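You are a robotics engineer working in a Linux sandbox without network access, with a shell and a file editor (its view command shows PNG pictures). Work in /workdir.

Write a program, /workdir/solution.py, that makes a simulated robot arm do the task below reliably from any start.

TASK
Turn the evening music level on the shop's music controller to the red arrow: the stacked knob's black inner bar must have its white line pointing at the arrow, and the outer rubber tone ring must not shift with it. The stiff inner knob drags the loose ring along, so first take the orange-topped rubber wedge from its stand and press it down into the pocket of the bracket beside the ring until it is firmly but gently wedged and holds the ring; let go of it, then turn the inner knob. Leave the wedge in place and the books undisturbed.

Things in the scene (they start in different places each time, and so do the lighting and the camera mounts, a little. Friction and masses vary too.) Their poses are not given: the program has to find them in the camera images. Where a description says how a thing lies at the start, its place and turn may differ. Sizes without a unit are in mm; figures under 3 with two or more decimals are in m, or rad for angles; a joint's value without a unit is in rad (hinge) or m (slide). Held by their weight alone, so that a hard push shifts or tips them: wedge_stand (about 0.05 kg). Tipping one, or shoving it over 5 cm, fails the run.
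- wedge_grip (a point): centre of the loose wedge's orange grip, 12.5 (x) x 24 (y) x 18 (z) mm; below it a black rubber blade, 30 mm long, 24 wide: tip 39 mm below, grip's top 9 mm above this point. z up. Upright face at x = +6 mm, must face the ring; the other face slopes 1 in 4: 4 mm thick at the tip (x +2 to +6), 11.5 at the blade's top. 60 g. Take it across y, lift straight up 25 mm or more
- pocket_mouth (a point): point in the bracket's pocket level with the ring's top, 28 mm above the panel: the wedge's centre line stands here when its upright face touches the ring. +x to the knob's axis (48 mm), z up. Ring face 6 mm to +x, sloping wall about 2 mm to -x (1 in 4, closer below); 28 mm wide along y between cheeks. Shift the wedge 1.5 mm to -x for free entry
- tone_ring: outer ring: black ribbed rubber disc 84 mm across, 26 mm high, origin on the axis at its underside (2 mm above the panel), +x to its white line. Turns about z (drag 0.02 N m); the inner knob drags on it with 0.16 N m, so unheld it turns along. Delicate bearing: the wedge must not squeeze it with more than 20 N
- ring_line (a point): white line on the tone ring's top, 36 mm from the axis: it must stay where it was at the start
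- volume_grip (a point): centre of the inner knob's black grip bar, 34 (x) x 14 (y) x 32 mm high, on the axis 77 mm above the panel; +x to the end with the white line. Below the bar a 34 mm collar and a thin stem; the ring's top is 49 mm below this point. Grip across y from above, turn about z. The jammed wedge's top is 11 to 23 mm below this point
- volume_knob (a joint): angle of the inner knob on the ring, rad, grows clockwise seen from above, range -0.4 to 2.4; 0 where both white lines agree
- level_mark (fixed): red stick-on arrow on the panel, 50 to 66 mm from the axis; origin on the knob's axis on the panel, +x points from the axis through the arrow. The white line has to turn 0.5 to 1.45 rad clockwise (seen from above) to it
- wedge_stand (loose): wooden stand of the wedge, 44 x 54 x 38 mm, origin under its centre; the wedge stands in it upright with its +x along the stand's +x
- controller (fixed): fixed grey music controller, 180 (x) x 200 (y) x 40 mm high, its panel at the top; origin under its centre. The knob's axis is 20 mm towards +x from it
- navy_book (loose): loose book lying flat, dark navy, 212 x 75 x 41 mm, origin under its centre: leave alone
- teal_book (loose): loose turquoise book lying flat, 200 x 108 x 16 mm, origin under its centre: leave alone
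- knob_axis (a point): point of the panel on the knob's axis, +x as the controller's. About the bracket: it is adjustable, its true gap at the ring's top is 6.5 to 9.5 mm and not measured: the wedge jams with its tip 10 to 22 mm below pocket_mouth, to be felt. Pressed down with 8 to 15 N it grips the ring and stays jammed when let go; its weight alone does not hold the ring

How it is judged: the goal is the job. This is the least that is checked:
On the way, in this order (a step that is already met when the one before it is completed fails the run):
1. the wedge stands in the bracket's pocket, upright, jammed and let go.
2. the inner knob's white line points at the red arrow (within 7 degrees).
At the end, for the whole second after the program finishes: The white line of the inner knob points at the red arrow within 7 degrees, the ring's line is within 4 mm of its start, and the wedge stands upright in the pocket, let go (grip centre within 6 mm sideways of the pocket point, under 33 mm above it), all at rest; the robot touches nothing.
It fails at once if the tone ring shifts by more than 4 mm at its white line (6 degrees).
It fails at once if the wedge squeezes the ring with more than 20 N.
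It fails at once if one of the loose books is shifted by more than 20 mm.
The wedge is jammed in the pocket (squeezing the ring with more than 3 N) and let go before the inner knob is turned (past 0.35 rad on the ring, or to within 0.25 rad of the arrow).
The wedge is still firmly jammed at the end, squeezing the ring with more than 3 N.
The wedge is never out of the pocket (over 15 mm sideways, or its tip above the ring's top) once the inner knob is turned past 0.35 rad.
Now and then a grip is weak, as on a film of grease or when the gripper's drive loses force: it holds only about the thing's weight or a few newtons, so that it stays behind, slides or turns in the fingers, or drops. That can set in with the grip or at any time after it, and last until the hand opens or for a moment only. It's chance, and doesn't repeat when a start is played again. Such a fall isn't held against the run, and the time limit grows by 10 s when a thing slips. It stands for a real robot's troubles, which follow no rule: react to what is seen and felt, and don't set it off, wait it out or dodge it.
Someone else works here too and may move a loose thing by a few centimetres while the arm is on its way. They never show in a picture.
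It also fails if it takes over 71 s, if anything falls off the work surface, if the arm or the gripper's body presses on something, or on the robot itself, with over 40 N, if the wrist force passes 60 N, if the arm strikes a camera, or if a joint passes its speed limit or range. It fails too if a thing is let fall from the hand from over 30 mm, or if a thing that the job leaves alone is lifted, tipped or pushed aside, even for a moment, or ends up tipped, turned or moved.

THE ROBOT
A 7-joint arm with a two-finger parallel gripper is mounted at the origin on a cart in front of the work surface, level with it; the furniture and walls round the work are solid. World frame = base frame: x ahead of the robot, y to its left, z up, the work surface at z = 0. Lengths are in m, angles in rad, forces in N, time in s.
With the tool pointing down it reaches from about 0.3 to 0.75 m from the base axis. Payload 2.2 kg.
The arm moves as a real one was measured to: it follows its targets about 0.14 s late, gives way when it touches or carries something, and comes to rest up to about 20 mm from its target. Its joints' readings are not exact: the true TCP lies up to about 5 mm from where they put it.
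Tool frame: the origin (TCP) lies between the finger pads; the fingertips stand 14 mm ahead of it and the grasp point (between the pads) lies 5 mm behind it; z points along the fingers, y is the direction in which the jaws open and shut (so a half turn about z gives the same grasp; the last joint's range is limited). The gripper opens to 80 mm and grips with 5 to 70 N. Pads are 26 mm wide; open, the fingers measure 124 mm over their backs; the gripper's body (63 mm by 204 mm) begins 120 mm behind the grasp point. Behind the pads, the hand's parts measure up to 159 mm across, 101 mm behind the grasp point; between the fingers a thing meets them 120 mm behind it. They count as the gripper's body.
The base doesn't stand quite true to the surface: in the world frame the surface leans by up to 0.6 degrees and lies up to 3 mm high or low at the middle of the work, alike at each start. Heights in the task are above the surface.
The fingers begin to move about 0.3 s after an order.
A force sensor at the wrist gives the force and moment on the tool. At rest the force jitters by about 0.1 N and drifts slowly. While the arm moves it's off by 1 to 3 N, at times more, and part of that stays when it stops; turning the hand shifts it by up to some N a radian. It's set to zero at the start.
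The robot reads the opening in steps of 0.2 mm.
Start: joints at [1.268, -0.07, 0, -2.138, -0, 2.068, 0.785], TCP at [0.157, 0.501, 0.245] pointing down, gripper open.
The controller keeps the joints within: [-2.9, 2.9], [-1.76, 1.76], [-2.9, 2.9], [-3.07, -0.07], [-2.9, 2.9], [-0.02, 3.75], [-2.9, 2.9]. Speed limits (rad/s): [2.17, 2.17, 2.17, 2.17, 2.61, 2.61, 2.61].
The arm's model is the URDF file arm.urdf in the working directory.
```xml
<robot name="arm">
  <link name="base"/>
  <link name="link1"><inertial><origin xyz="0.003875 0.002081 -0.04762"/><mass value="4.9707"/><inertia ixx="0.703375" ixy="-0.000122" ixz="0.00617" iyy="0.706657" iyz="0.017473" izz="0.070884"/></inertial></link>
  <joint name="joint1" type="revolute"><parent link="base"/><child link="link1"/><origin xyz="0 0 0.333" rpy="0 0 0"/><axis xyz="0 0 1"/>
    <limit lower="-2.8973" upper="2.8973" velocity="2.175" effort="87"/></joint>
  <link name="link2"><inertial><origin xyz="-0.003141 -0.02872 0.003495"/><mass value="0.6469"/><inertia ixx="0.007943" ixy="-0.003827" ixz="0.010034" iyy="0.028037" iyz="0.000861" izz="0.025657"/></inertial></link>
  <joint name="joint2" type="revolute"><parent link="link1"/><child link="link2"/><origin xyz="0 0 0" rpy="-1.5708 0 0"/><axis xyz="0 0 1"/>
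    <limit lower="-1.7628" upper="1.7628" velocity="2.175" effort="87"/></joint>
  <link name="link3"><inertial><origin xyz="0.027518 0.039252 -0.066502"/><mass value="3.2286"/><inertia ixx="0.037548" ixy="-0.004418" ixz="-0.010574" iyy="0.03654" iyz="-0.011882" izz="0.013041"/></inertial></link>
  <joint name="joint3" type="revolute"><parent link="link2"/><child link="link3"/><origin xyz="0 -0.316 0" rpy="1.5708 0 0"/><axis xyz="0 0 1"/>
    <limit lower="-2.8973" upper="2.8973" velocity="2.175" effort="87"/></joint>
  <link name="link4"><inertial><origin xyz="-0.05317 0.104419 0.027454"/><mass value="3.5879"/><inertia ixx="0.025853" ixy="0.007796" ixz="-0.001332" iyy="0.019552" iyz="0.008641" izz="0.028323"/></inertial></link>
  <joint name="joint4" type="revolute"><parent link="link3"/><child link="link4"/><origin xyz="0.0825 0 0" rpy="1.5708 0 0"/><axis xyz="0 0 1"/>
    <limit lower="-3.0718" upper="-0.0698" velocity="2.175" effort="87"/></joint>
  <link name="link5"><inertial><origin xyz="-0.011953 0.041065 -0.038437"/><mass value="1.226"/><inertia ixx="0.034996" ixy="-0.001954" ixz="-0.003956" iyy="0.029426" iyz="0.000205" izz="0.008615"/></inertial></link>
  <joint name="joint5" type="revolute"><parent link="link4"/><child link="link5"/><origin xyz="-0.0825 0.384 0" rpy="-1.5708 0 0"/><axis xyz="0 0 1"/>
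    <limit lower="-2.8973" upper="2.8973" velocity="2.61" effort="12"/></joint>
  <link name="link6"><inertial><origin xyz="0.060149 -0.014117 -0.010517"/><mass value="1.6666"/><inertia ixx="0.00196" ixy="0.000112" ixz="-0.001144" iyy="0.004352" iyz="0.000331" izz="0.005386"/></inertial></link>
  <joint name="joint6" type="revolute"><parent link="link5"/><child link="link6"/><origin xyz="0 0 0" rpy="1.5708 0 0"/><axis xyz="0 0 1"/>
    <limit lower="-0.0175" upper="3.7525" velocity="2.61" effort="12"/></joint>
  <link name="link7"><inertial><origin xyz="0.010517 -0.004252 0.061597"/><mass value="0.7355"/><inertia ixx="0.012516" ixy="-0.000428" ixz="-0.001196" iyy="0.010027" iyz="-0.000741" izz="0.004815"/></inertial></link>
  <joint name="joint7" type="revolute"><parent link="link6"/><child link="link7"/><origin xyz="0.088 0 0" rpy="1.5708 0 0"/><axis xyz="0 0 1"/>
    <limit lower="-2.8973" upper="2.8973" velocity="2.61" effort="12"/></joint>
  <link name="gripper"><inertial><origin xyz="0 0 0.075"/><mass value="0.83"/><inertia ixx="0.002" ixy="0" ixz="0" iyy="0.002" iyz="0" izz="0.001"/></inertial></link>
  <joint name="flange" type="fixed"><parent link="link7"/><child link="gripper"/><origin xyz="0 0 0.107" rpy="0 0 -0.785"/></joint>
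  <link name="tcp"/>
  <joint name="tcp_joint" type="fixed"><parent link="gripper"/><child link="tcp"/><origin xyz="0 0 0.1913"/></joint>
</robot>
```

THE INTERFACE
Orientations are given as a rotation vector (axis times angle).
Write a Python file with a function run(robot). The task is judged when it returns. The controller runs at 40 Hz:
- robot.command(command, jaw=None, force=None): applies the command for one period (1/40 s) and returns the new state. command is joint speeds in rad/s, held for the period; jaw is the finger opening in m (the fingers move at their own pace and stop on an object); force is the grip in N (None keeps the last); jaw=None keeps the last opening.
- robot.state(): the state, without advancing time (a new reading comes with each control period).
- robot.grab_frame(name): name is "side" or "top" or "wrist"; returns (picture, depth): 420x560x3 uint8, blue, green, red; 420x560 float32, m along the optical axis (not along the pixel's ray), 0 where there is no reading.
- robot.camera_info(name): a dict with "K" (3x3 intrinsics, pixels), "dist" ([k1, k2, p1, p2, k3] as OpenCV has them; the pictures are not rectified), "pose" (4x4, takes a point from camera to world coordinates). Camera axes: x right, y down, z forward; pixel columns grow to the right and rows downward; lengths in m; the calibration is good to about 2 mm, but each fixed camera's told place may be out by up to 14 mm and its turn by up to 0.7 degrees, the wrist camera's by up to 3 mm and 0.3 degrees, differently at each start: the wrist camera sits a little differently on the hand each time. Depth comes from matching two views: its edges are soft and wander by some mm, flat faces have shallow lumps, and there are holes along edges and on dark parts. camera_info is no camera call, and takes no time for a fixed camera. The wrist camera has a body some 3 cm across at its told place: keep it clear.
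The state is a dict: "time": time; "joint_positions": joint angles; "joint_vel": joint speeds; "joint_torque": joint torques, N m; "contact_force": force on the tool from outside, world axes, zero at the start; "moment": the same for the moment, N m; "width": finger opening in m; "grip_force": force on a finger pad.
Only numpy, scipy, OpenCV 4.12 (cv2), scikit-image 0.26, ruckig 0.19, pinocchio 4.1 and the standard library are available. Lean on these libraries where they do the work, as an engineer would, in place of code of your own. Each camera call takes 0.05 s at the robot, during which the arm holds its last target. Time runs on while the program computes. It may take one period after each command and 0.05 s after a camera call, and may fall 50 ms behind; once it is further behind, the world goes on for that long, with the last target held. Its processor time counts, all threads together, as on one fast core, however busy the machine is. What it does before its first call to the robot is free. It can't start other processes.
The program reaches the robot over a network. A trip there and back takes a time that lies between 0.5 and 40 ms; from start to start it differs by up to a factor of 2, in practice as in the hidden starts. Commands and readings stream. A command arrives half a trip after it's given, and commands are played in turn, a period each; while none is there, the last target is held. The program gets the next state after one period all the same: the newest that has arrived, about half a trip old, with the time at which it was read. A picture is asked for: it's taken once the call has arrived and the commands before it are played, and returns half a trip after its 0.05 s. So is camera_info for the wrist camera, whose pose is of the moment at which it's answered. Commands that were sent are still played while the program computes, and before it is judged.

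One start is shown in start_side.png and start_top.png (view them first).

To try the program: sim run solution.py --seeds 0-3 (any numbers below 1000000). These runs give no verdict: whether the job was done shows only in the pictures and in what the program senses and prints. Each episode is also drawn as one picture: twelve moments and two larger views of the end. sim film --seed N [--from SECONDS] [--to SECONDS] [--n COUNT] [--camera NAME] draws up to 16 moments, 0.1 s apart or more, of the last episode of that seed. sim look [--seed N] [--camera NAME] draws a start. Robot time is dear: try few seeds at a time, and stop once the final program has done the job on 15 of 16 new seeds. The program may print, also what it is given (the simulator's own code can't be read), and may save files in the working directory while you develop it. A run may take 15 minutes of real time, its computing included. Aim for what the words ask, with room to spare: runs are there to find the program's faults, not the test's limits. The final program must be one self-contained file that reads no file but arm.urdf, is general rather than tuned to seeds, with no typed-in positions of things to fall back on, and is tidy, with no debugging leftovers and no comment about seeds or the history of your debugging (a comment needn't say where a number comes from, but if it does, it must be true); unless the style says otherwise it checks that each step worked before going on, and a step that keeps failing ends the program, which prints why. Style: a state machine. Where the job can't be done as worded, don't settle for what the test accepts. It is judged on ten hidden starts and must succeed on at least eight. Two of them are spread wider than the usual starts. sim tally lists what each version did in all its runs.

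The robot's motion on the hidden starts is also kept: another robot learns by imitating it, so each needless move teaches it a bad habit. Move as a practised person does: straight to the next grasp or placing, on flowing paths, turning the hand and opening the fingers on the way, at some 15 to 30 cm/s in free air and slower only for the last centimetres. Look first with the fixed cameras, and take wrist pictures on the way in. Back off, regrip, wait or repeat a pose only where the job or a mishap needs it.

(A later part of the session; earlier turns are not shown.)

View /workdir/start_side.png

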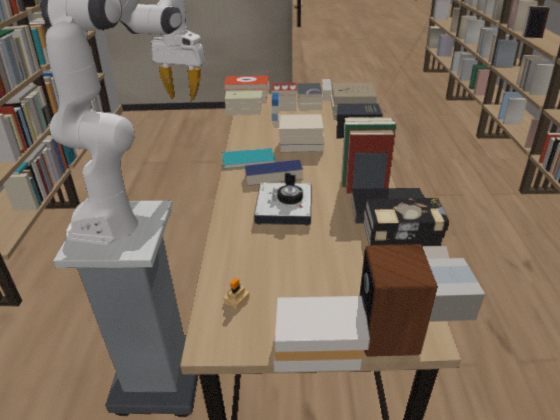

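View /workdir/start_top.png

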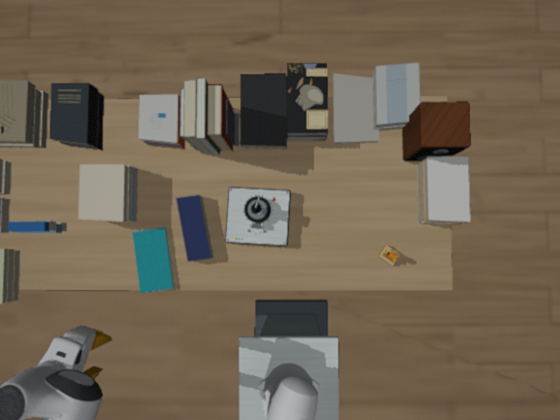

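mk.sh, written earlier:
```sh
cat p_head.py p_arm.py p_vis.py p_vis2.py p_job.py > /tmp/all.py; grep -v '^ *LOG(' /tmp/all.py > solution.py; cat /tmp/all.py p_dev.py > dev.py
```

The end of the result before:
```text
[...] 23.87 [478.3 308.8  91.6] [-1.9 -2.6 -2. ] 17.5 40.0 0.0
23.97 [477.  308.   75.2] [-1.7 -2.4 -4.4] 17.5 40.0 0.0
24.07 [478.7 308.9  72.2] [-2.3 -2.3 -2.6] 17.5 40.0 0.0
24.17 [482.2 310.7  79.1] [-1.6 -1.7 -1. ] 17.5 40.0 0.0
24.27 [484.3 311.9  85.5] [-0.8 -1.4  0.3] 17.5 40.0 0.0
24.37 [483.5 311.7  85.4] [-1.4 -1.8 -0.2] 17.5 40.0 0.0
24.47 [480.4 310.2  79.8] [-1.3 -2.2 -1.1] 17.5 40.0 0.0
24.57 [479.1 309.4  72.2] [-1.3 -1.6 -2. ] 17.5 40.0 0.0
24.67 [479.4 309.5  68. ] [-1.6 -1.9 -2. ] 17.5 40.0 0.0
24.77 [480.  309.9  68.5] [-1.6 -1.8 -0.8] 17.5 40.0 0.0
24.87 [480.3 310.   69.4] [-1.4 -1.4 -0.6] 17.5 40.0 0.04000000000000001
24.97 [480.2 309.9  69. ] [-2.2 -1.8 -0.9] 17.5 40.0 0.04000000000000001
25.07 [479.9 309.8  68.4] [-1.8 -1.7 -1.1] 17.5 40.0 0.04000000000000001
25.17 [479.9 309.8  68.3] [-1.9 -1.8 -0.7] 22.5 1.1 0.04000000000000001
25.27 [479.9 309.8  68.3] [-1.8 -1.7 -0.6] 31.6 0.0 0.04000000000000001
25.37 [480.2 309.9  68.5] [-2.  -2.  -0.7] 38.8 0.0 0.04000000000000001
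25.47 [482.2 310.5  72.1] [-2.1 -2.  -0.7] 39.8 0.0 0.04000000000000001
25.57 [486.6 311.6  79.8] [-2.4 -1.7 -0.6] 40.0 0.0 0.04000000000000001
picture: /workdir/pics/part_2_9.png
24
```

```bash
cd /workdir; python3 - <<'E'
import pickle,numpy as np
from probe import fk
np.set_printoptions(precision=2,suppress=True,linewidth=200)
R=pickle.load(open('d/r20.pkl','rb'))
for s,c,j in R['states'][::4]:
    if 21.5<s['time']<24.6: print('%.2f'%s['time'],fk(s['joint_positions'])[:3,3]*1e3,s['joint_positions'],c)
from rp import *
rep('p_vis.py',("cv2.inRange(hsv, (5, 165, 70), (19, 255, 255))","cv2.inRange(hsv, (5, 165, 70), (28, 255, 255))"),
('''        hsv = cv2.cvtColor(self.picture, cv2.COLOR_BGR2HSV)
        return cv2.inRange(hsv, (4, 155, 50), (14, 255, 255)) | cv2.inRange(hsv, (4, 145, 205), (18, 255, 255))''',
'''        """Wrist view: strong light bleaches orange to the fingers' yellow, so yellow counts only off the fingers."""
        hsv = cv2.cvtColor(self.picture, cv2.COLOR_BGR2HSV)
        fingers = (self.depth < 0.2) & (np.abs(self.camera.rays[..., 0]) > 0.085)
        bleached = cv2.inRange(hsv, (4, 150, 185), (28, 255, 255)) * ~fingers
        return cv2.inRange(hsv, (4, 160, 50), (14, 255, 255)) | bleached'''))
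E
cat > t9.py <<'E'
exec(open('t2.py').read().rsplit('if __name__',1)[0])
import glob
I=[]
for f in sorted(glob.glob('d/cap*.pkl')):
    o=pickle.load(open(f,'rb'));v=V(*o['top']);h=work_heights(v)
    try:
        w=spot_wedge(v,h);c=spot_controller(v,h)
    except StepFailed as e: print(f,e);continue
    k=np.unravel_index(np.nanargmin(np.linalg.norm(v.on_level(v.rays,.075)[...,:2]-w[0][:2],axis=2)),h.shape)
    I.append(cv2.resize(v.picture[k[0]-20:k[0]+20,k[1]-20:k[1]+20],(160,160),interpolation=0))
    print(f[5:-4],w[0]*1e3,dg(w[1]),c[0][:2]*1e3,dg(c[1]),cv2.cvtColor(v.picture,cv2.COLOR_BGR2HSV)[k],mount_error(V(*o['wrist'],np.linalg.inv(fk(o['state']['joint_positions']))@o['wrist'][2]['pose']))[:2]*1e3)
while len(I)%8: I.append(I[0]*0)
cv2.imwrite('pics/a.png',np.vstack([np.hstack(I[i:i+8]) for i in range(0,len(I),8)]))
E
python3 -W ignore t9.py
```

View /workdir/pics/a.png

```text
21.57 [356.84 223.76 188.2 ] [ 0.47 -0.59  0.   -2.95  1.01  2.71 -0.72] [ 0.43  0.69 -0.04  0.51 -2.1   0.55  2.1 ]
21.67 [364.28 225.01 187.29] [ 0.49 -0.56  0.   -2.93  0.86  2.75 -0.56] [-0.07  0.91 -0.05  1.08 -2.1  -0.5   2.1 ]
21.77 [374.72 236.55 188.87] [ 0.52 -0.5   0.   -2.88  0.66  2.76 -0.35] [-0.01  1.16 -0.03  1.6  -2.1  -1.79  2.1 ]
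21.87 [382.12 254.46 189.74] [ 0.54 -0.42  0.   -2.78  0.46  2.69 -0.13] [ 0.14  1.11 -0.    1.6  -2.1  -1.9   2.1 ]
21.97 [385.97 264.5  186.23] [ 0.55 -0.32  0.   -2.64  0.25  2.54  0.07] [ 0.14  1.24 -0.03  1.6  -2.1  -1.67  2.1 ]
22.07 [398.43 258.18 180.9 ] [ 0.56 -0.2   0.   -2.49  0.05  2.37  0.28] [ 0.05  1.31 -0.02  1.6   1.02 -1.74  2.1 ]
22.17 [410.36 252.21 172.85] [ 0.57 -0.08  0.   -2.33 -0.05  2.21  0.48] [-0.08  1.39 -0.    1.6   1.05 -1.9   2.1 ]
22.27 [408.55 254.98 160.27] [ 0.57  0.06 -0.   -2.18 -0.02  2.04  0.68] [-0.27  1.51  0.1   1.6   0.25 -1.92  2.1 ]
22.37 [399.25 256.02 145.78] [ 0.56  0.21 -0.   -2.02  0.01  1.86  0.87] [-0.28  1.6   0.03  1.6   0.29 -1.92 -0.46]
22.47 [387.39 250.85 130.5 ] [ 0.55  0.36 -0.   -1.87  0.04  1.67  0.95] [-0.26  1.6   0.02  1.6   0.49 -1.84  0.39]
22.57 [373.53 244.53 115.91] [ 0.52  0.52 -0.   -1.72  0.08  1.49  0.98] [-0.11  0.88  0.    1.6   0.39 -1.17  0.66]
22.67 [368.41 244.23 102.76] [ 0.5   0.67 -0.   -1.56  0.13  1.34  1.02] [ 0.02  0.12 -0.02  1.6   0.17 -0.37  0.27]
22.77 [385.57 255.49  97.87] [ 0.48  0.79 -0.   -1.39  0.16  1.25  1.05] [ 0.07 -0.72 -0.01  1.6  -0.04  0.31 -0.13]
22.87 [430.93 280.46 116.42] [ 0.47  0.84 -0.   -1.21  0.17  1.22  1.06] [ 0.1  -0.15 -0.11  1.06 -0.13  1.08 -0.74]
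22.97 [490.08 312.92 174.81] [ 0.47  0.81  0.   -1.03  0.17  1.23  1.06] [ 0.06 -0.01 -0.1  -1.6  -0.06  0.77 -0.2 ]
23.07 [508.2  324.75 221.45] [ 0.48  0.76  0.   -0.99  0.17  1.23  1.06] [-0.    0.77 -0.01 -1.6  -0.03  0.73 -0.13]
23.17 [494.12 319.27 198.97] [ 0.48  0.75  0.   -1.07  0.17  1.26  1.06] [-0.03  0.41  0.01  0.2  -0.04  0.5  -0.11]
23.27 [475.88 309.77 125.4 ] [ 0.48  0.8   0.   -1.18  0.17  1.35  1.05] [-0.   -0.19  0.    0.67 -0.03 -0.18  0.03]
23.37 [466.78 303.53  65.78] [ 0.48  0.89  0.   -1.21  0.17  1.41  1.03] [ 0.   -0.9   0.02 -0.09 -0.02 -0.62  0.26]
23.47 [470.04 305.73  68.16] [ 0.48  0.91  0.   -1.16  0.17  1.39  1.03] [ 0.   -0.41  0.   -0.85 -0.01  0.61  0.06]
23.57 [486.18 314.01  92.87] [ 0.48  0.88  0.   -1.14  0.17  1.39  1.03] [ 0.    0.29 -0.01 -0.29 -0.01  0.1  -0.13]
23.67 [490.74 315.85 112.28] [ 0.48  0.84  0.   -1.15  0.17  1.39  1.04] [ 0.01  0.59 -0.01  0.26  0.01  0.03 -0.11]
23.77 [484.86 312.29 109.47] [ 0.48  0.83  0.   -1.17  0.17  1.39  1.04] [ 0.01  0.16 -0.01  0.15  0.04  0.07 -0.03]
23.87 [478.28 308.76  91.58] [ 0.48  0.85  0.   -1.19  0.17  1.4   1.04] [ 0.01  0.07 -0.01  0.44 -0.01 -0.13 -0.  ]
23.97 [477.02 307.99  75.2 ] [ 0.48  0.88  0.   -1.19  0.17  1.42  1.03] [ 0.01 -0.42 -0.01 -0.18 -0.01 -0.35  0.04]
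24.07 [478.75 308.88  72.24] [ 0.48  0.89  0.   -1.18  0.17  1.42  1.03] [ 0.01 -0.33 -0.   -0.58 -0.    0.18  0.01]
24.17 [482.2  310.7   79.12] [ 0.48  0.88  0.   -1.17  0.17  1.42  1.03] [ 0.01  0.04 -0.   -0.21 -0.01  0.32 -0.04]
24.27 [484.32 311.88  85.47] [ 0.48  0.87  0.   -1.17  0.17  1.41  1.03] [ 0.    0.49  0.    0.36 -0.    0.01 -0.03]
24.37 [483.53 311.66  85.43] [ 0.48  0.87  0.   -1.17  0.17  1.41  1.03] [ 0.    0.1   0.    0.01 -0.01  0.07 -0.02]
24.47 [480.42 310.18  79.78] [ 0.48  0.87  0.   -1.18  0.17  1.42  1.03] [-0.    0.02  0.    0.03 -0.    0.05 -0.02]
24.57 [479.11 309.44  72.24] [ 0.48  0.88  0.   -1.18  0.17  1.43  1.03] [ 0.   -0.15 -0.   -0.04  0.01 -0.01 -0.01]
0 [457.61 273.12  64.45] 19.1 [604.34  77.17] 2.7 [ 18 255 183] [-2.11 -0.71]
1 [ 556.89 -127.79   69.08] 21.1 [592.37  59.67] -5.5 [ 15 215 173] [ 0.14 -1.36]
10 [429.27 153.82  65.64] 20.9 [532.41 -19.73] 0.1 [ 15 255 171] [-2.76 -0.94]
11 [617.43 159.49  73.09] 10.3 [ 482.49 -143.84] 4.1 [ 16 255 176] [-2.   -0.33]
12 [ 582.29 -236.92   66.34] 11.7 [455.47 114.54] -13.6 [ 17 255 172] [-0.95  0.67]
13 [ 560.39 -334.93   64.92] 17.4 [593.88 -59.79] 2.9 [ 17 241 167] [ 1.5  -0.78]
14 [ 597.56 -351.99   69.54] -4.6 [ 531.99 -144.22] 5.9 [ 21 255 159] [-2.02 -0.81]
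15 [465.3  281.56  63.88] 2.1 [624.37 -26.68] 7.9 [ 19 177 157] [ 0.31 -1.05]
16 [ 591.   -218.87   66.8 ] 24.2 [550.   156.86] 12.4 [ 20 180 167] [ 1.2  -2.68]
17 [478.32 149.52  68.84] -5.0 [ 479.85 -103.28] -4.5 [ 17 255 196] [ 0.16 -0.89]
18 [ 425.63 -324.82   64.05] -19.7 [625.05 -76.06] -10.9 [ 18 255 182] [-4.02 -0.28]
19 [ 456.24 -209.62   69.51] 0.9 [618.35  37.12] -8.4 [ 19 255 159] [-0.9  -2.07]
2 [ 528.41 -297.91   70.74] -26.7 [554.45  29.38] 10.5 [ 21 254 174] [-2.24  0.46]
20 [438.48 154.46  66.34] -45.3 [ 566.55 -117.91] 4.7 [ 21 255 172] [-0.91 -2.39]
21 [537.56 197.81  67.07] -9.7 [458.25  42.32] 1.8 [ 16 236 170] [0.78 0.88]
22 [555.14 251.51  66.21] -3.8 [544.53 -66.  ] -8.7 [ 16 227 165] [-2.01 -0.35]
23 [ 630.95 -162.2    69.51] -11.5 [532.36  28.44] -8.8 [ 16 255 182] [-1.53 -1.37]
3 [ 406.49 -282.42   70.1 ] 0.4 [525.29  95.19] -13.3 [ 19 223 174] [-2.9  -1.22]
4 [598.41 338.6   66.98] -15.1 [534.34  68.75] -10.2 [ 17 255 192] [-2.5  -1.69]
5 [ 467.97 -179.22   65.57] -12.6 [558.56  63.99] -0.8 [ 15 255 127] [-0.9  -0.64]
6 [ 430.26 -272.65   70.05] -31.2 [477.24 -51.29] 6.8 [ 19 255 152] [-1.29 -0.2 ]
7 [ 550.94 -221.08   69.83] 9.6 [627.29  99.99] -0.6 [ 19 221 175] [-0.6   1.65]
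8 [ 614.01 -325.89   68.36] -14.5 [509.28 -59.27] -4.4 [ 17 255 175] [-3.38 -1.26]
9 [456.19 178.96  66.66] -15.2 [545.39 -45.08] -5.3 [ 19 218 178] [-0.3   1.76]
```

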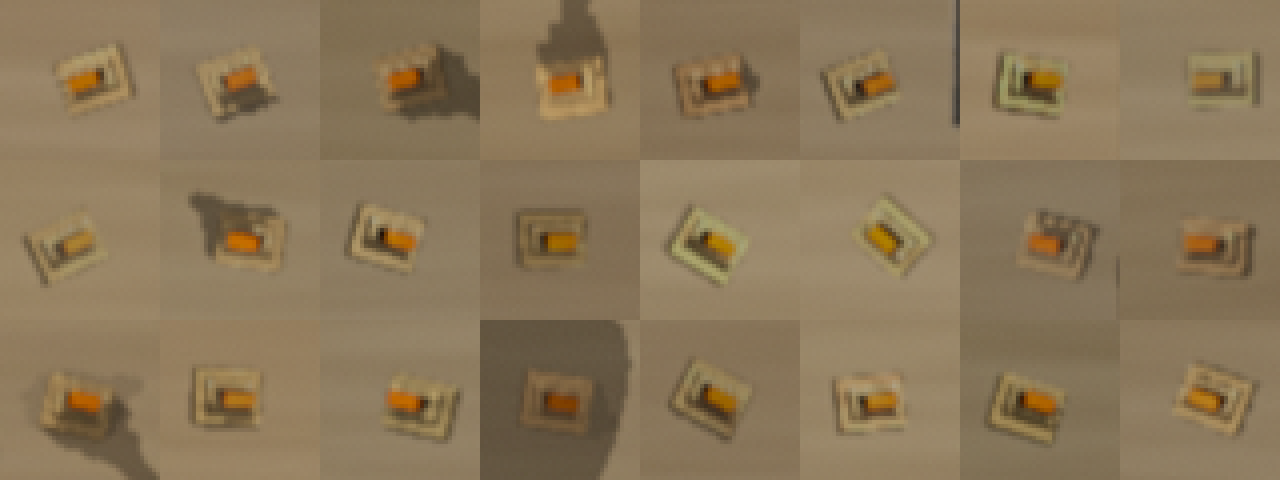

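```bash
cd /workdir; python3 - <<'E'
from rp import *
rep('p_vis.py',("cv2.inRange(hsv, (5, 165, 70), (28, 255, 255)) & ~np.uint8(255 * (heights > 0.1))","cv2.inRange(hsv, (5, 145, 70), (28, 255, 255)) * ~((heights < 0.04) | (heights > 0.09))"),
("score = free * np.maximum(hsv[..., 1][blob] - 165.0, 0).sum()","score = free**4 * (hsv[..., 1][blob] - 130.0).sum()"),
("cv2.inRange(hsv, (4, 150, 185), (28, 255, 255))","cv2.inRange(hsv, (4, 145, 185), (28, 255, 255))"))
rep('p_arm.py',("    def tick(self, pace=1.0):\n        self.clock += pace * DT\n","    def tick(self, pace=1.0):\n        self.clock += pace * self.pace * DT\n"),
("        self.clock = 0.0\n","        self.clock, self.pace = 0.0, 1.0\n"),
("        self.wanted.append(q)\n","        self.wanted.append(q)\n        haste = max(np.abs(speed / JOINT_CRUISE).max(), 1e-3)\n        self.pace += 0.4 * (min(self.pace / haste, self.pace + 0.1, 1.0) - self.pace)\n"),
("COMMAND_LIMIT =","JOINT_CRUISE = np.array([1.1] * 4 + [1.5] * 3)  # strokes slow down where a joint would go faster\nCOMMAND_LIMIT ="))
rep('p_job.py',("        self.feel_down(pick[2])","        self.feel_down(pick[2] - 7 * MM)"),
('''        self.grip = grip
        arm.move(hand_pose(grip.centre + CLEAR_OF_WEDGE * UP, grip.yaw), 0.55)''','''        if abs(grip.centre[2] - STAND_GRIP_HEIGHT) > 12 * MM:
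            return self.again(self.seek_wedge, "the wedge isn't standing in its stand")
        self.grip = grip
        arm.move(hand_pose(grip.centre + CLEAR_OF_WEDGE * UP, grip.yaw), 0.55)'''),
("        self.grip = Grip(np.r_[top[:2]","        self.grip = self.stand = Grip(np.r_[top[:2]"))
E
cat > t10.py <<'E'
exec(open('t2.py').read().rsplit('if __name__',1)[0])
import glob
def clear(P,p,yaw):
    L=(P-p)@pin.rpy.rpyToMatrix(0,0,yaw)
    box=lambda c,h:np.linalg.norm(np.maximum(abs(L-c)-h,0),axis=1).min()
    return np.array([box([0,0,.165],[.0315,.102,.04]),box([0,0,.115],[.03,.08,.01]),box([.078,0,.171],[.018,.018,.018])])*1e3
for f in sorted(glob.glob('d/cap*.pkl')):
    o=pickle.load(open(f,'rb'));v=V(*o['top']);h=work_heights(v);w=spot_wedge(v,h);c=spot_controller(v,h)
    k=(h>.15)&(h<.3)&(v.points[...,0]>.45);P=np.c_[v.points[k][:,:2],h[k]];S=P[(P[:,1]<-.3)&(P[:,2]>.2)];B=P[(P[:,1]>0)&(P[:,2]>.2)]
    print(f[5:-4],w[0][:2]*1e3,dg(w[1]),clear(P,np.r_[w[0][:2],.0645],w[1]).round(),min(clear(P,np.r_[c[0][:2],.124],y).min() for y in np.arange(-1.5,.3,.2)).round(),np.percentile(S[:,0],1).round(3),np.percentile(S[:,1],99).round(3),np.median(S[:,2]).round(3),np.percentile(B[:,0],1).round(3),np.percentile(B[:,1],1).round(3),np.median(B[:,2]).round(3))
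E
python3 -W ignore t10.py
```

```text
0 [457.03 273.72] 16.6 [230. 236. 194.] 88.0 0.716 -0.375 0.214 0.744 0.179 0.231
1 [ 557.29 -127.44] 21.4 [200. 220. 277.] 124.0 0.736 -0.371 0.217 0.757 0.192 0.227
10 [429.21 154.6 ] 23.8 [262. 262. 205.] 186.0 0.697 -0.379 0.218 0.723 0.18 0.231
11 [616.07 159.04] 12.7 [110. 111.  49.] 252.0 0.715 -0.391 0.216 0.749 0.168 0.228
12 [ 581.76 -235.56] 8.5 [102. 114. 133.] 210.0 0.724 -0.362 0.217 0.745 0.198 0.229
13 [ 560.34 -335.92] 17.7 [105. 113.  89.] 204.0 0.728 -0.37 0.216 0.76 0.185 0.228
14 [ 597.23 -352.71] 0.4 [70. 72. 26.] 203.0 0.703 -0.39 0.216 0.731 0.168 0.23
15 [464.85 280.5 ] -0.6 [241. 243. 178.] 142.0 0.712 -0.379 0.219 0.739 0.179 0.229
16 [ 590.69 -218.19] 32.2 [ 92. 114. 178.] 106.0 0.711 -0.363 0.217 0.743 0.193 0.227
17 [478.4  149.96] -5.9 [219. 223. 183.] 258.0 0.71 -0.37 0.218 0.743 0.188 0.229
18 [ 427.85 -324.82] -14.8 [261. 262. 200.] 201.0 0.718 -0.364 0.218 0.745 0.192 0.229
19 [ 454.35 -208.41] -4.1 [243. 250. 222.] 103.0 0.71 -0.375 0.218 0.744 0.182 0.228
2 [ 527.75 -297.82] -29.2 [169. 169. 107.] 169.0 0.719 -0.351 0.216 0.744 0.205 0.227
20 [438.68 154.74] -44.0 [211. 231. 246.] 213.0 0.719 -0.389 0.217 0.744 0.168 0.231
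21 [537.37 196.19] -14.0 [148. 154. 105.] 214.0 0.705 -0.387 0.216 0.737 0.17 0.23
22 [554.74 251.46] -4.8 [145. 147.  82.] 215.0 0.702 -0.38 0.218 0.733 0.173 0.23
23 [ 631.18 -162.64] -12.5 [135. 147. 164.] 184.0 0.727 -0.363 0.218 0.749 0.194 0.226
3 [ 405.01 -280.74] -11.4 [296. 298. 237.] 141.0 0.714 -0.4 0.217 0.744 0.165 0.23
4 [599.13 336.86] -16.8 [115. 116.  54.] 143.0 0.707 -0.371 0.218 0.735 0.188 0.227
5 [ 467.84 -179.23] -8.5 [255. 263. 240.] 128.0 0.713 -0.387 0.216 0.745 0.173 0.228
6 [ 429.96 -272.38] -30.2 [277. 278. 215.] 256.0 0.715 -0.39 0.216 0.743 0.168 0.228
7 [ 551.1  -220.88] 8.9 [142. 155. 163.] 81.0 0.722 -0.361 0.217 0.759 0.196 0.226
8 [ 613.91 -326.12] -16.3 [90. 90. 32.] 242.0 0.718 -0.385 0.215 0.749 0.173 0.231
9 [455.77 179.17] -19.9 [223. 230. 194.] 194.0 0.713 -0.396 0.217 0.741 0.164 0.234
```

```bash
cd /workdir; python3 - <<'E'
from rp import *
rep('p_vis2.py',("red[front + 15:front + 45]","red[front + 12:front + 28]"),("red[front + 45:]","red[front + 28:]"),("tip = front + 45 + beyond[0]","tip = front + 28 + beyond[0]"))
rep('p_job.py',
("TRIES = 4","LEAN_BACK = -0.15  # the hand's pitch that keeps the camera off tall things behind the wedge\nTRIES = 4"),
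("        self.mouth_height = None\n","        self.mouth_height = self.tall_things = None\n"),
("        top, yaw = spot_wedge","        tall = (heights > 0.17) & (view.points[..., 0] > 0.45)\n        self.tall_things = view.points[tall]\n        top, yaw = spot_wedge"),
("    def entry_pose(",'''    def over_wedge(self, above):
        """The hand's pose so far above the standing wedge's grip."""
        camera = self.grip.centre + self.mount[0, 3] * heading(self.grip.yaw)
        cramped = np.sum(np.linalg.norm((self.tall_things - camera)[:, :2], axis=1) < 45 * MM) > 5
        return hand_pose(self.grip.centre + above * UP, self.grip.yaw, LEAN_BACK if cramped else 0.0)

    def entry_pose('''),
("hand_pose(np.r_[self.grip.centre[:2], HAND_CLEARANCE], self.grip.yaw), overlap=0.2","self.over_wedge(HAND_CLEARANCE - self.grip.centre[2]), overlap=0.2"),
("hand_pose(self.grip.centre + (CLEAR_OF_WEDGE + 5 * MM) * UP, self.grip.yaw)","self.over_wedge(CLEAR_OF_WEDGE + 5 * MM)"),
("hand_pose(grip.centre + CLEAR_OF_WEDGE * UP, grip.yaw)","self.over_wedge(CLEAR_OF_WEDGE)"),
("hand_pose(grip.centre + WEDGE_HOLD * UP, grip.yaw)","self.over_wedge(WEDGE_HOLD)"),
("hand_pose(np.r_[hover[:2], CARRY_HEIGHT], self.pocket_yaw)","hand_pose(np.r_[hover[:2], CARRY_HEIGHT], self.pocket_yaw, arm.goal[4])"),
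('''            arm.stop()
            arm.move(self.entry_pose(8 * MM))
            return self.again(self.aim_wedge, "the wedge met the pocket's rim")
        if self.mouth_height - self.axis[2] - RING_TOP + BLADE_EDGE[2] > 12 * MM:
            return self.again(self.seek_wedge, "the wedge has slid too low in the fingers to be pressed")''',
'''            arm.stop()
            grip = find_standing_grip(self.look(), arm.goal[:3])
            if grip is not None and self.in_pocket(grip):
                return self.again(self.seek_wedge, "the wedge slid in the fingers")
            arm.shift(10 * MM * UP)
            return self.again(self.aim_wedge, "the wedge met the pocket's rim")
        if self.mouth_height - self.axis[2] - RING_TOP + BLADE_EDGE[2] > 12 * MM:
            return self.again(self.seek_wedge, "the wedge hangs too low in the fingers to be pressed")'''),
("width + 5 * MM):\n            arm.stop(soft=True)","width + 5 * MM):\n            arm.brake()"),
)
E
sh mk.sh; python3 -W ignore t9.py | awk '{print $1,$2,$3,$4,$5,$6}' | head -30 | column -c 200
f(){ grep -v -e drawn -e printed -e '^[0-9] run'; }
(cat dev.py; cat <<'E'
Job.over_wedge = lambda s, above: hand_pose(s.grip.centre + above * UP, s.grip.yaw, LEAN_BACK)
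E
) > exp.py; sim run exp.py --seeds 8 | f
(cat dev.py; cat <<'E'
_p = Job.press_wedge
def press_wedge(s):
    global PRESS_FORCE, WORKING_FORCE
    PRESS_FORCE, WORKING_FORCE = (13.0, 8.0) if s.failures else (9, 0.01)
    return _p(s)
Job.press_wedge = press_wedge
E
) | sed 's/pressed < 10/pressed < 7/' > exp.py; sim run exp.py --seeds 12 | f
(cat dev.py; echo DELAY=0.35; cat drop.py) > exp.py; sim run exp.py --seeds 9 | f; python3 summ.py 23 25
```

```text
seed 8: ran (17.05 s)
  peaks (forces smoothed over 0.04 s; joint_speed as a share of its limit): {'wrist_N': 15.18, 'joint_speed': 0.51}
    Stopped: the tone ring has shifted by -13.3 degrees.
    rec 23
seed 12: ran (30.56 s, 0.05 s of it while the program computed)
  peaks (forces smoothed over 0.04 s; joint_speed as a share of its limit): {'wrist_N': 14.75, 'joint_speed': 0.51}
    Trying again: the wedge didn't hold the ring.
    Trying again: the wedge slid in the fingers.
    Done: the line is 1.2 degrees off the arrow, the ring has shifted -2.3.
    rec 24
seed 9: ran (9.47 s, 0.05 s of it while the program computed)
  peaks (forces smoothed over 0.04 s; joint_speed as a share of its limit): {'wrist_N': 2.65, 'joint_speed': 0.31}
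    Trying again: the wedge slipped out of the fingers.
    Trying again: the wedge wasn't in view.
    Stopped: the fallen wedge lies where the arm can't set it upright.
    rec 25
23 axis [530.9 -44.2  42.6] yaw 0.15 bar 0.18 arrow -1.04 held [ -1.   -4.1 116.3] 0.23 touch 12.1 [-1.6  0.2  5.1] Fmax 14.0 sink 0.70 seat [ 0.1 -0.6 26.4] d -0.2 trial -0.002 0.000 cam [-0.  -0.1] turnF [1.3 2.6 4.1]
24 axis [496.  -44.8  45.8] yaw -0.15 bar -0.15 arrow -1.23 held [ -0.4  -4.2 -37.3] 0.03 touch 18.5 [-0.6 -0.1  3.1] Fmax 13.7 sink 1.55 seat [ 0.6 -0.  20.5] d -0.3 trial -0.074 0.000 cam [-0.   0.3] turnF [ 0.4 -1.7  1.2]
25 incomplete list index out of range
bash: column: command not found
```

```bash
cd /workdir; python3 show.py 23 | sed -n '/aim_wedge/,$p' | cut -c1-150; cat > t11.py <<'E'
exec(open('t2.py').read().rsplit('if __name__',1)[0])
R_,fr,view=load(sys.argv[1]);a=[l for l in R_['log'] if l[1]=='axis'][0][2]
for k in range(3,len(fr)):
    v=view(k);b=find_axis(v,a)
    if b is not None: print(k,'%.2f'%fr[k][2]['time'],dg(find_ring_yaw(v,b)),dg(find_bar_yaw(v,b)))
E
python3 -W ignore t11.py 23; python3 t4.py 23; cp pics/a.png pics/b.png; python3 show.py 24 | sed -n '/didn\|trial/,$p' | cut -c1-150 | head -40;python3 -W ignore t11.py 24;  python3 show.py 25 | tail -3 | cut -c1-200
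```

View /workdir/pics/b.png

```text
5.87 STEP aim_wedge
6.78 axis [ 0.5307 -0.0441  0.0429]
6.78 heldfit [-0.984  -4.1317  0.1163] [-0.2174  0.2259 -0.0672  0.013 ]
6.78 aim [-0.3884  0.0048  0.3617  0.     -3.3204] -0.002936171142567407
7.13 STEP lower_wedge
8.11 touch 0.012073679989878044 [-1.5668  0.2215  5.0891]
8.11 STEP press_wedge
8.18 press 12.1 [-2.3  0.4  5.2] [-0.8  0.1 -1.6]
8.26 press 12.1 [-2.1  0.4  5.2] [-1.7  0.2 -3.3]
8.33 press 12.2 [-1.5 -0.1  6.9] [-2.4  0.4 -4.9]
8.41 press 12.3 [-0.8 -0.5  8. ] [-2.9  0.3 -6.6]
8.48 press 12.4 [-0.5 -0.5  9.9] [-3.1  0.1 -8. ]
8.56 press 12.5 [ 0.  -0.6 10.5] [-3.2 -0.1 -9.1]
8.63 press 12.5 [ 0.4 -0.5 11.1] [-3.1 -0.3 -9.9]
8.71 press 12.5 [ 0.6 -0.6 11.5] [ -3.   -0.5 -10.5]
8.78 press 12.5 [ 0.7 -0.5 11.5] [ -2.8  -0.7 -11. ]
8.86 press 12.5 [ 0.5 -0.2 12.1] [ -2.8  -0.7 -11.5]
8.93 press 12.7 [ 1.6 -2.8 12.2] [ -2.8  -0.7 -11.7]
9.01 press 12.8 [ 2.7 -5.  11.8] [ -2.8  -0.7 -12. ]
9.08 press 12.8 [ 2.7 -3.5 11.9] [ -2.8  -0.7 -12.4]
9.16 press 12.8 [ 3.1  3.3 12.4] [ -2.8  -0.7 -12.7]
9.23 press 12.7 [ 2.9  6.8 10.7] [ -2.8  -0.7 -13.1]
9.31 press 12.7 [ 2.8  6.8 10.5] [ -2.8  -0.7 -13.9]
9.38 press 12.8 [ 3.2  0.7 12.4] [ -2.8  -0.7 -14.6]
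9.46 press 12.9 [ 3.1 -4.3 13.3] [ -2.8  -0.7 -14.7]
9.53 press 12.9 [ 3.1 -5.  13.6] [ -2.8  -0.7 -14.5]
9.61 press 12.9 [ 3.3 -1.4 13.9] [ -2.8  -0.7 -14.3]
9.68 press 12.8 [ 2.4  5.1 13.9] [ -2.8  -0.7 -14. ]
9.76 press 12.8 [ 2.5  7.  13.5] [ -2.8  -0.7 -13.7]
9.83 press 12.8 [ 2.4  5.8 13.6] [ -2.1   1.  -13.5]
9.91 press 12.8 [ 2.4 -0.3 12.8] [ -1.2   2.2 -13.5]
9.98 press 12.8 [ 2.3 -0.6 12.7] [ -0.4   2.1 -13.5]
10.06 press 12.8 [ 1.8 -0.2 12.3] [  0.5   1.9 -13.6]
10.68 axis [ 0.5307 -0.0441  0.0424]
10.68 seated [ 0.1413 -0.6441 26.4069] 0.012781877231109323 0.012593052864074715 12.173345700935766 0.00012491828528818193
10.68 STEP grasp_bar
12.03 STEP try_ring
12.57 axis [ 0.5307 -0.0443  0.0428]
12.57 trial -0.0015493754251743042 0
12.57 STEP turn_knob
14.15 turned [1.2817 2.6333 4.0932] [-0.1995  0.7895  0.1435]
14.15 axis [ 0.5306 -0.0442  0.0427]
14.15 bar 0.02532318897633079 -0.0003231889763304352
14.15 STEP withdraw
15.37 axis [ 0.5305 -0.0445  0.0423]
3 5.87 13.1 10.3
4 6.78 13.0 10.1
5 10.68 13.1 10.1
6 12.57 13.0 7.7
7 14.15 -0.2 -61.1
8 15.37 -0.2 -61.2
12.3 [0.171 0.172 0.163 0.158] [ 0.967 -1.025 -0.165]
12.8 [0.185 0.188 0.193 0.196 0.188 0.196 0.186 0.186 0.173 0.183 0.177 0.183 0.185 0.186 0.192 0.194 0.19  0.198 0.198 0.19  0.184 0.184 0.183 0.174 0.178] [1.349 1.235 0.847]
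13.74 trial -0.07381204365544036 0
14.82 STEP regrasp_in_pocket
17.07 STEP lower_wedge
17.57 STEP seek_wedge
18.64 seek Grip(centre=array([ 0.4483, -0.0373,  0.0938]), yaw=np.float64(-0.14412674277504323), misfit=np.float64(0.00029047988595953117))
18.64 STEP regrasp_in_pocket
20.84 STEP lower_wedge
21.09 touch 0.01875876703676385 [-1.5649  0.3357  3.5777]
21.09 STEP press_wedge
21.17 press 18.8 [-2.5  0.   5.2] [-0.7  0.1 -1.6]
21.24 press 18.8 [-2.1  0.2  5. ] [-1.6  0.2 -3.3]
21.32 press 18.9 [-1.1  0.3  5.4] [-2.3  0.2 -4.9]
21.39 press 19.0 [-0.1  0.4  6.3] [-2.5  0.4 -6.6]
21.47 press 19.1 [0.4 0.1 7.6] [-2.5  0.5 -8.2]
21.54 press 19.2 [1.  0.3 8.4] [-2.2  0.6 -9.9]
21.62 press 19.2 [1.6 0.2 9. ] [ -1.8   0.7 -11.4]
21.69 press 19.2 [1.6 0.2 9.6] [ -1.2   0.8 -12.7]
21.77 press 19.2 [1.6 0.  9.7] [ -0.6   0.8 -13.8]
21.84 press 19.3 [ 1.7  0.  10.2] [  0.    0.9 -14.9]
21.92 press 19.3 [ 1.9  0.1 10.7] [  0.6   0.8 -15.8]
21.99 press 19.4 [ 1.7 -0.1 11.5] [  1.3   0.8 -16.5]
22.07 press 19.4 [ 1.2 -0.2 11.5] [  1.5   0.8 -17. ]
22.14 press 19.5 [ 0.8 -2.4 12.3] [  1.5   0.8 -17.3]
22.22 press 19.8 [ 0.3 -6.  12. ] [  1.5   0.8 -17.7]
22.29 press 20.0 [-0.1 -6.6 13.6] [  1.5   0.8 -17.8]
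22.37 press 20.0 [ 0.1 -1.4 13.6] [  1.5   0.8 -17.6]
22.44 press 20.0 [ 0.9  3.9 12.9] [  1.5   0.8 -17.5]
22.52 press 20.1 [ 1.4  4.9 12.9] [  1.5   0.8 -17.6]
22.59 press 20.1 [ 1.5  2.2 13.1] [  1.5   0.8 -17.6]
22.67 press 20.1 [ 0.3 -4.2 12.8] [  1.5   0.8 -17.6]
22.74 press 20.1 [ 0.2 -6.7 12.3] [  1.5   0.8 -17.7]
22.82 press 20.1 [ 0.2 -6.  12.8] [  1.5   0.8 -17.9]
22.89 press 20.1 [ 1.   0.6 13.2] [  1.5   0.8 -17.9]
22.97 press 20.2 [ 1.1  4.6 13.4] [  1.5   0.8 -17.8]
23.04 press 20.2 [ 1.1  4.9 13.6] [  1.5   0.8 -17.7]
23.12 press 20.2 [ 0.6  0.2 13.4] [  1.5   0.8 -17.5]
23.19 press 20.2 [-0.3 -5.5 13.2] [  1.5   0.8 -17.4]
23.27 press 20.1 [-0.1 -6.3 13.1] [  1.5   0.8 -17.3]
23.34 press 20.1 [ 0.1 -4.2 13. ] [  1.5   0.8 -17.3]
23.42 press 20.1 [ 0.5  2.9 12.9] [  1.5   0.8 -17.3]
3 7.01 -3.4 -8.9
4 7.94 -3.3 -8.5
5 11.82 -3.2 -8.5
6 13.74 -7.5 -11.7
7 18.64 -5.4 -11.0
8 24.44 -5.7 -12.2
9 26.43 -5.9 -11.6
10 27.88 -5.6 -71.8
11 29.12 -5.7 -71.7
7.74 fallen [0.3874 0.2192 0.0214] 0.6041723771484218 [(np.float64(-10.6), np.float64(10.2)), (np.float64(-10.5), np.float64(9.9)), (np.float64(-10.8), np.float64(10.4)), (np.float64(-10.7), np.float6
7.74 slopes -0.24374454210785898 -0.26523279651208964
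7.74 fallen Fallen(centre=array([0.3874, 0.2192, 0.0152]), yaw=np.float64(0.6041723771484218), pitch=np.float64(-1.3115330877537401), spin=0.0)
```

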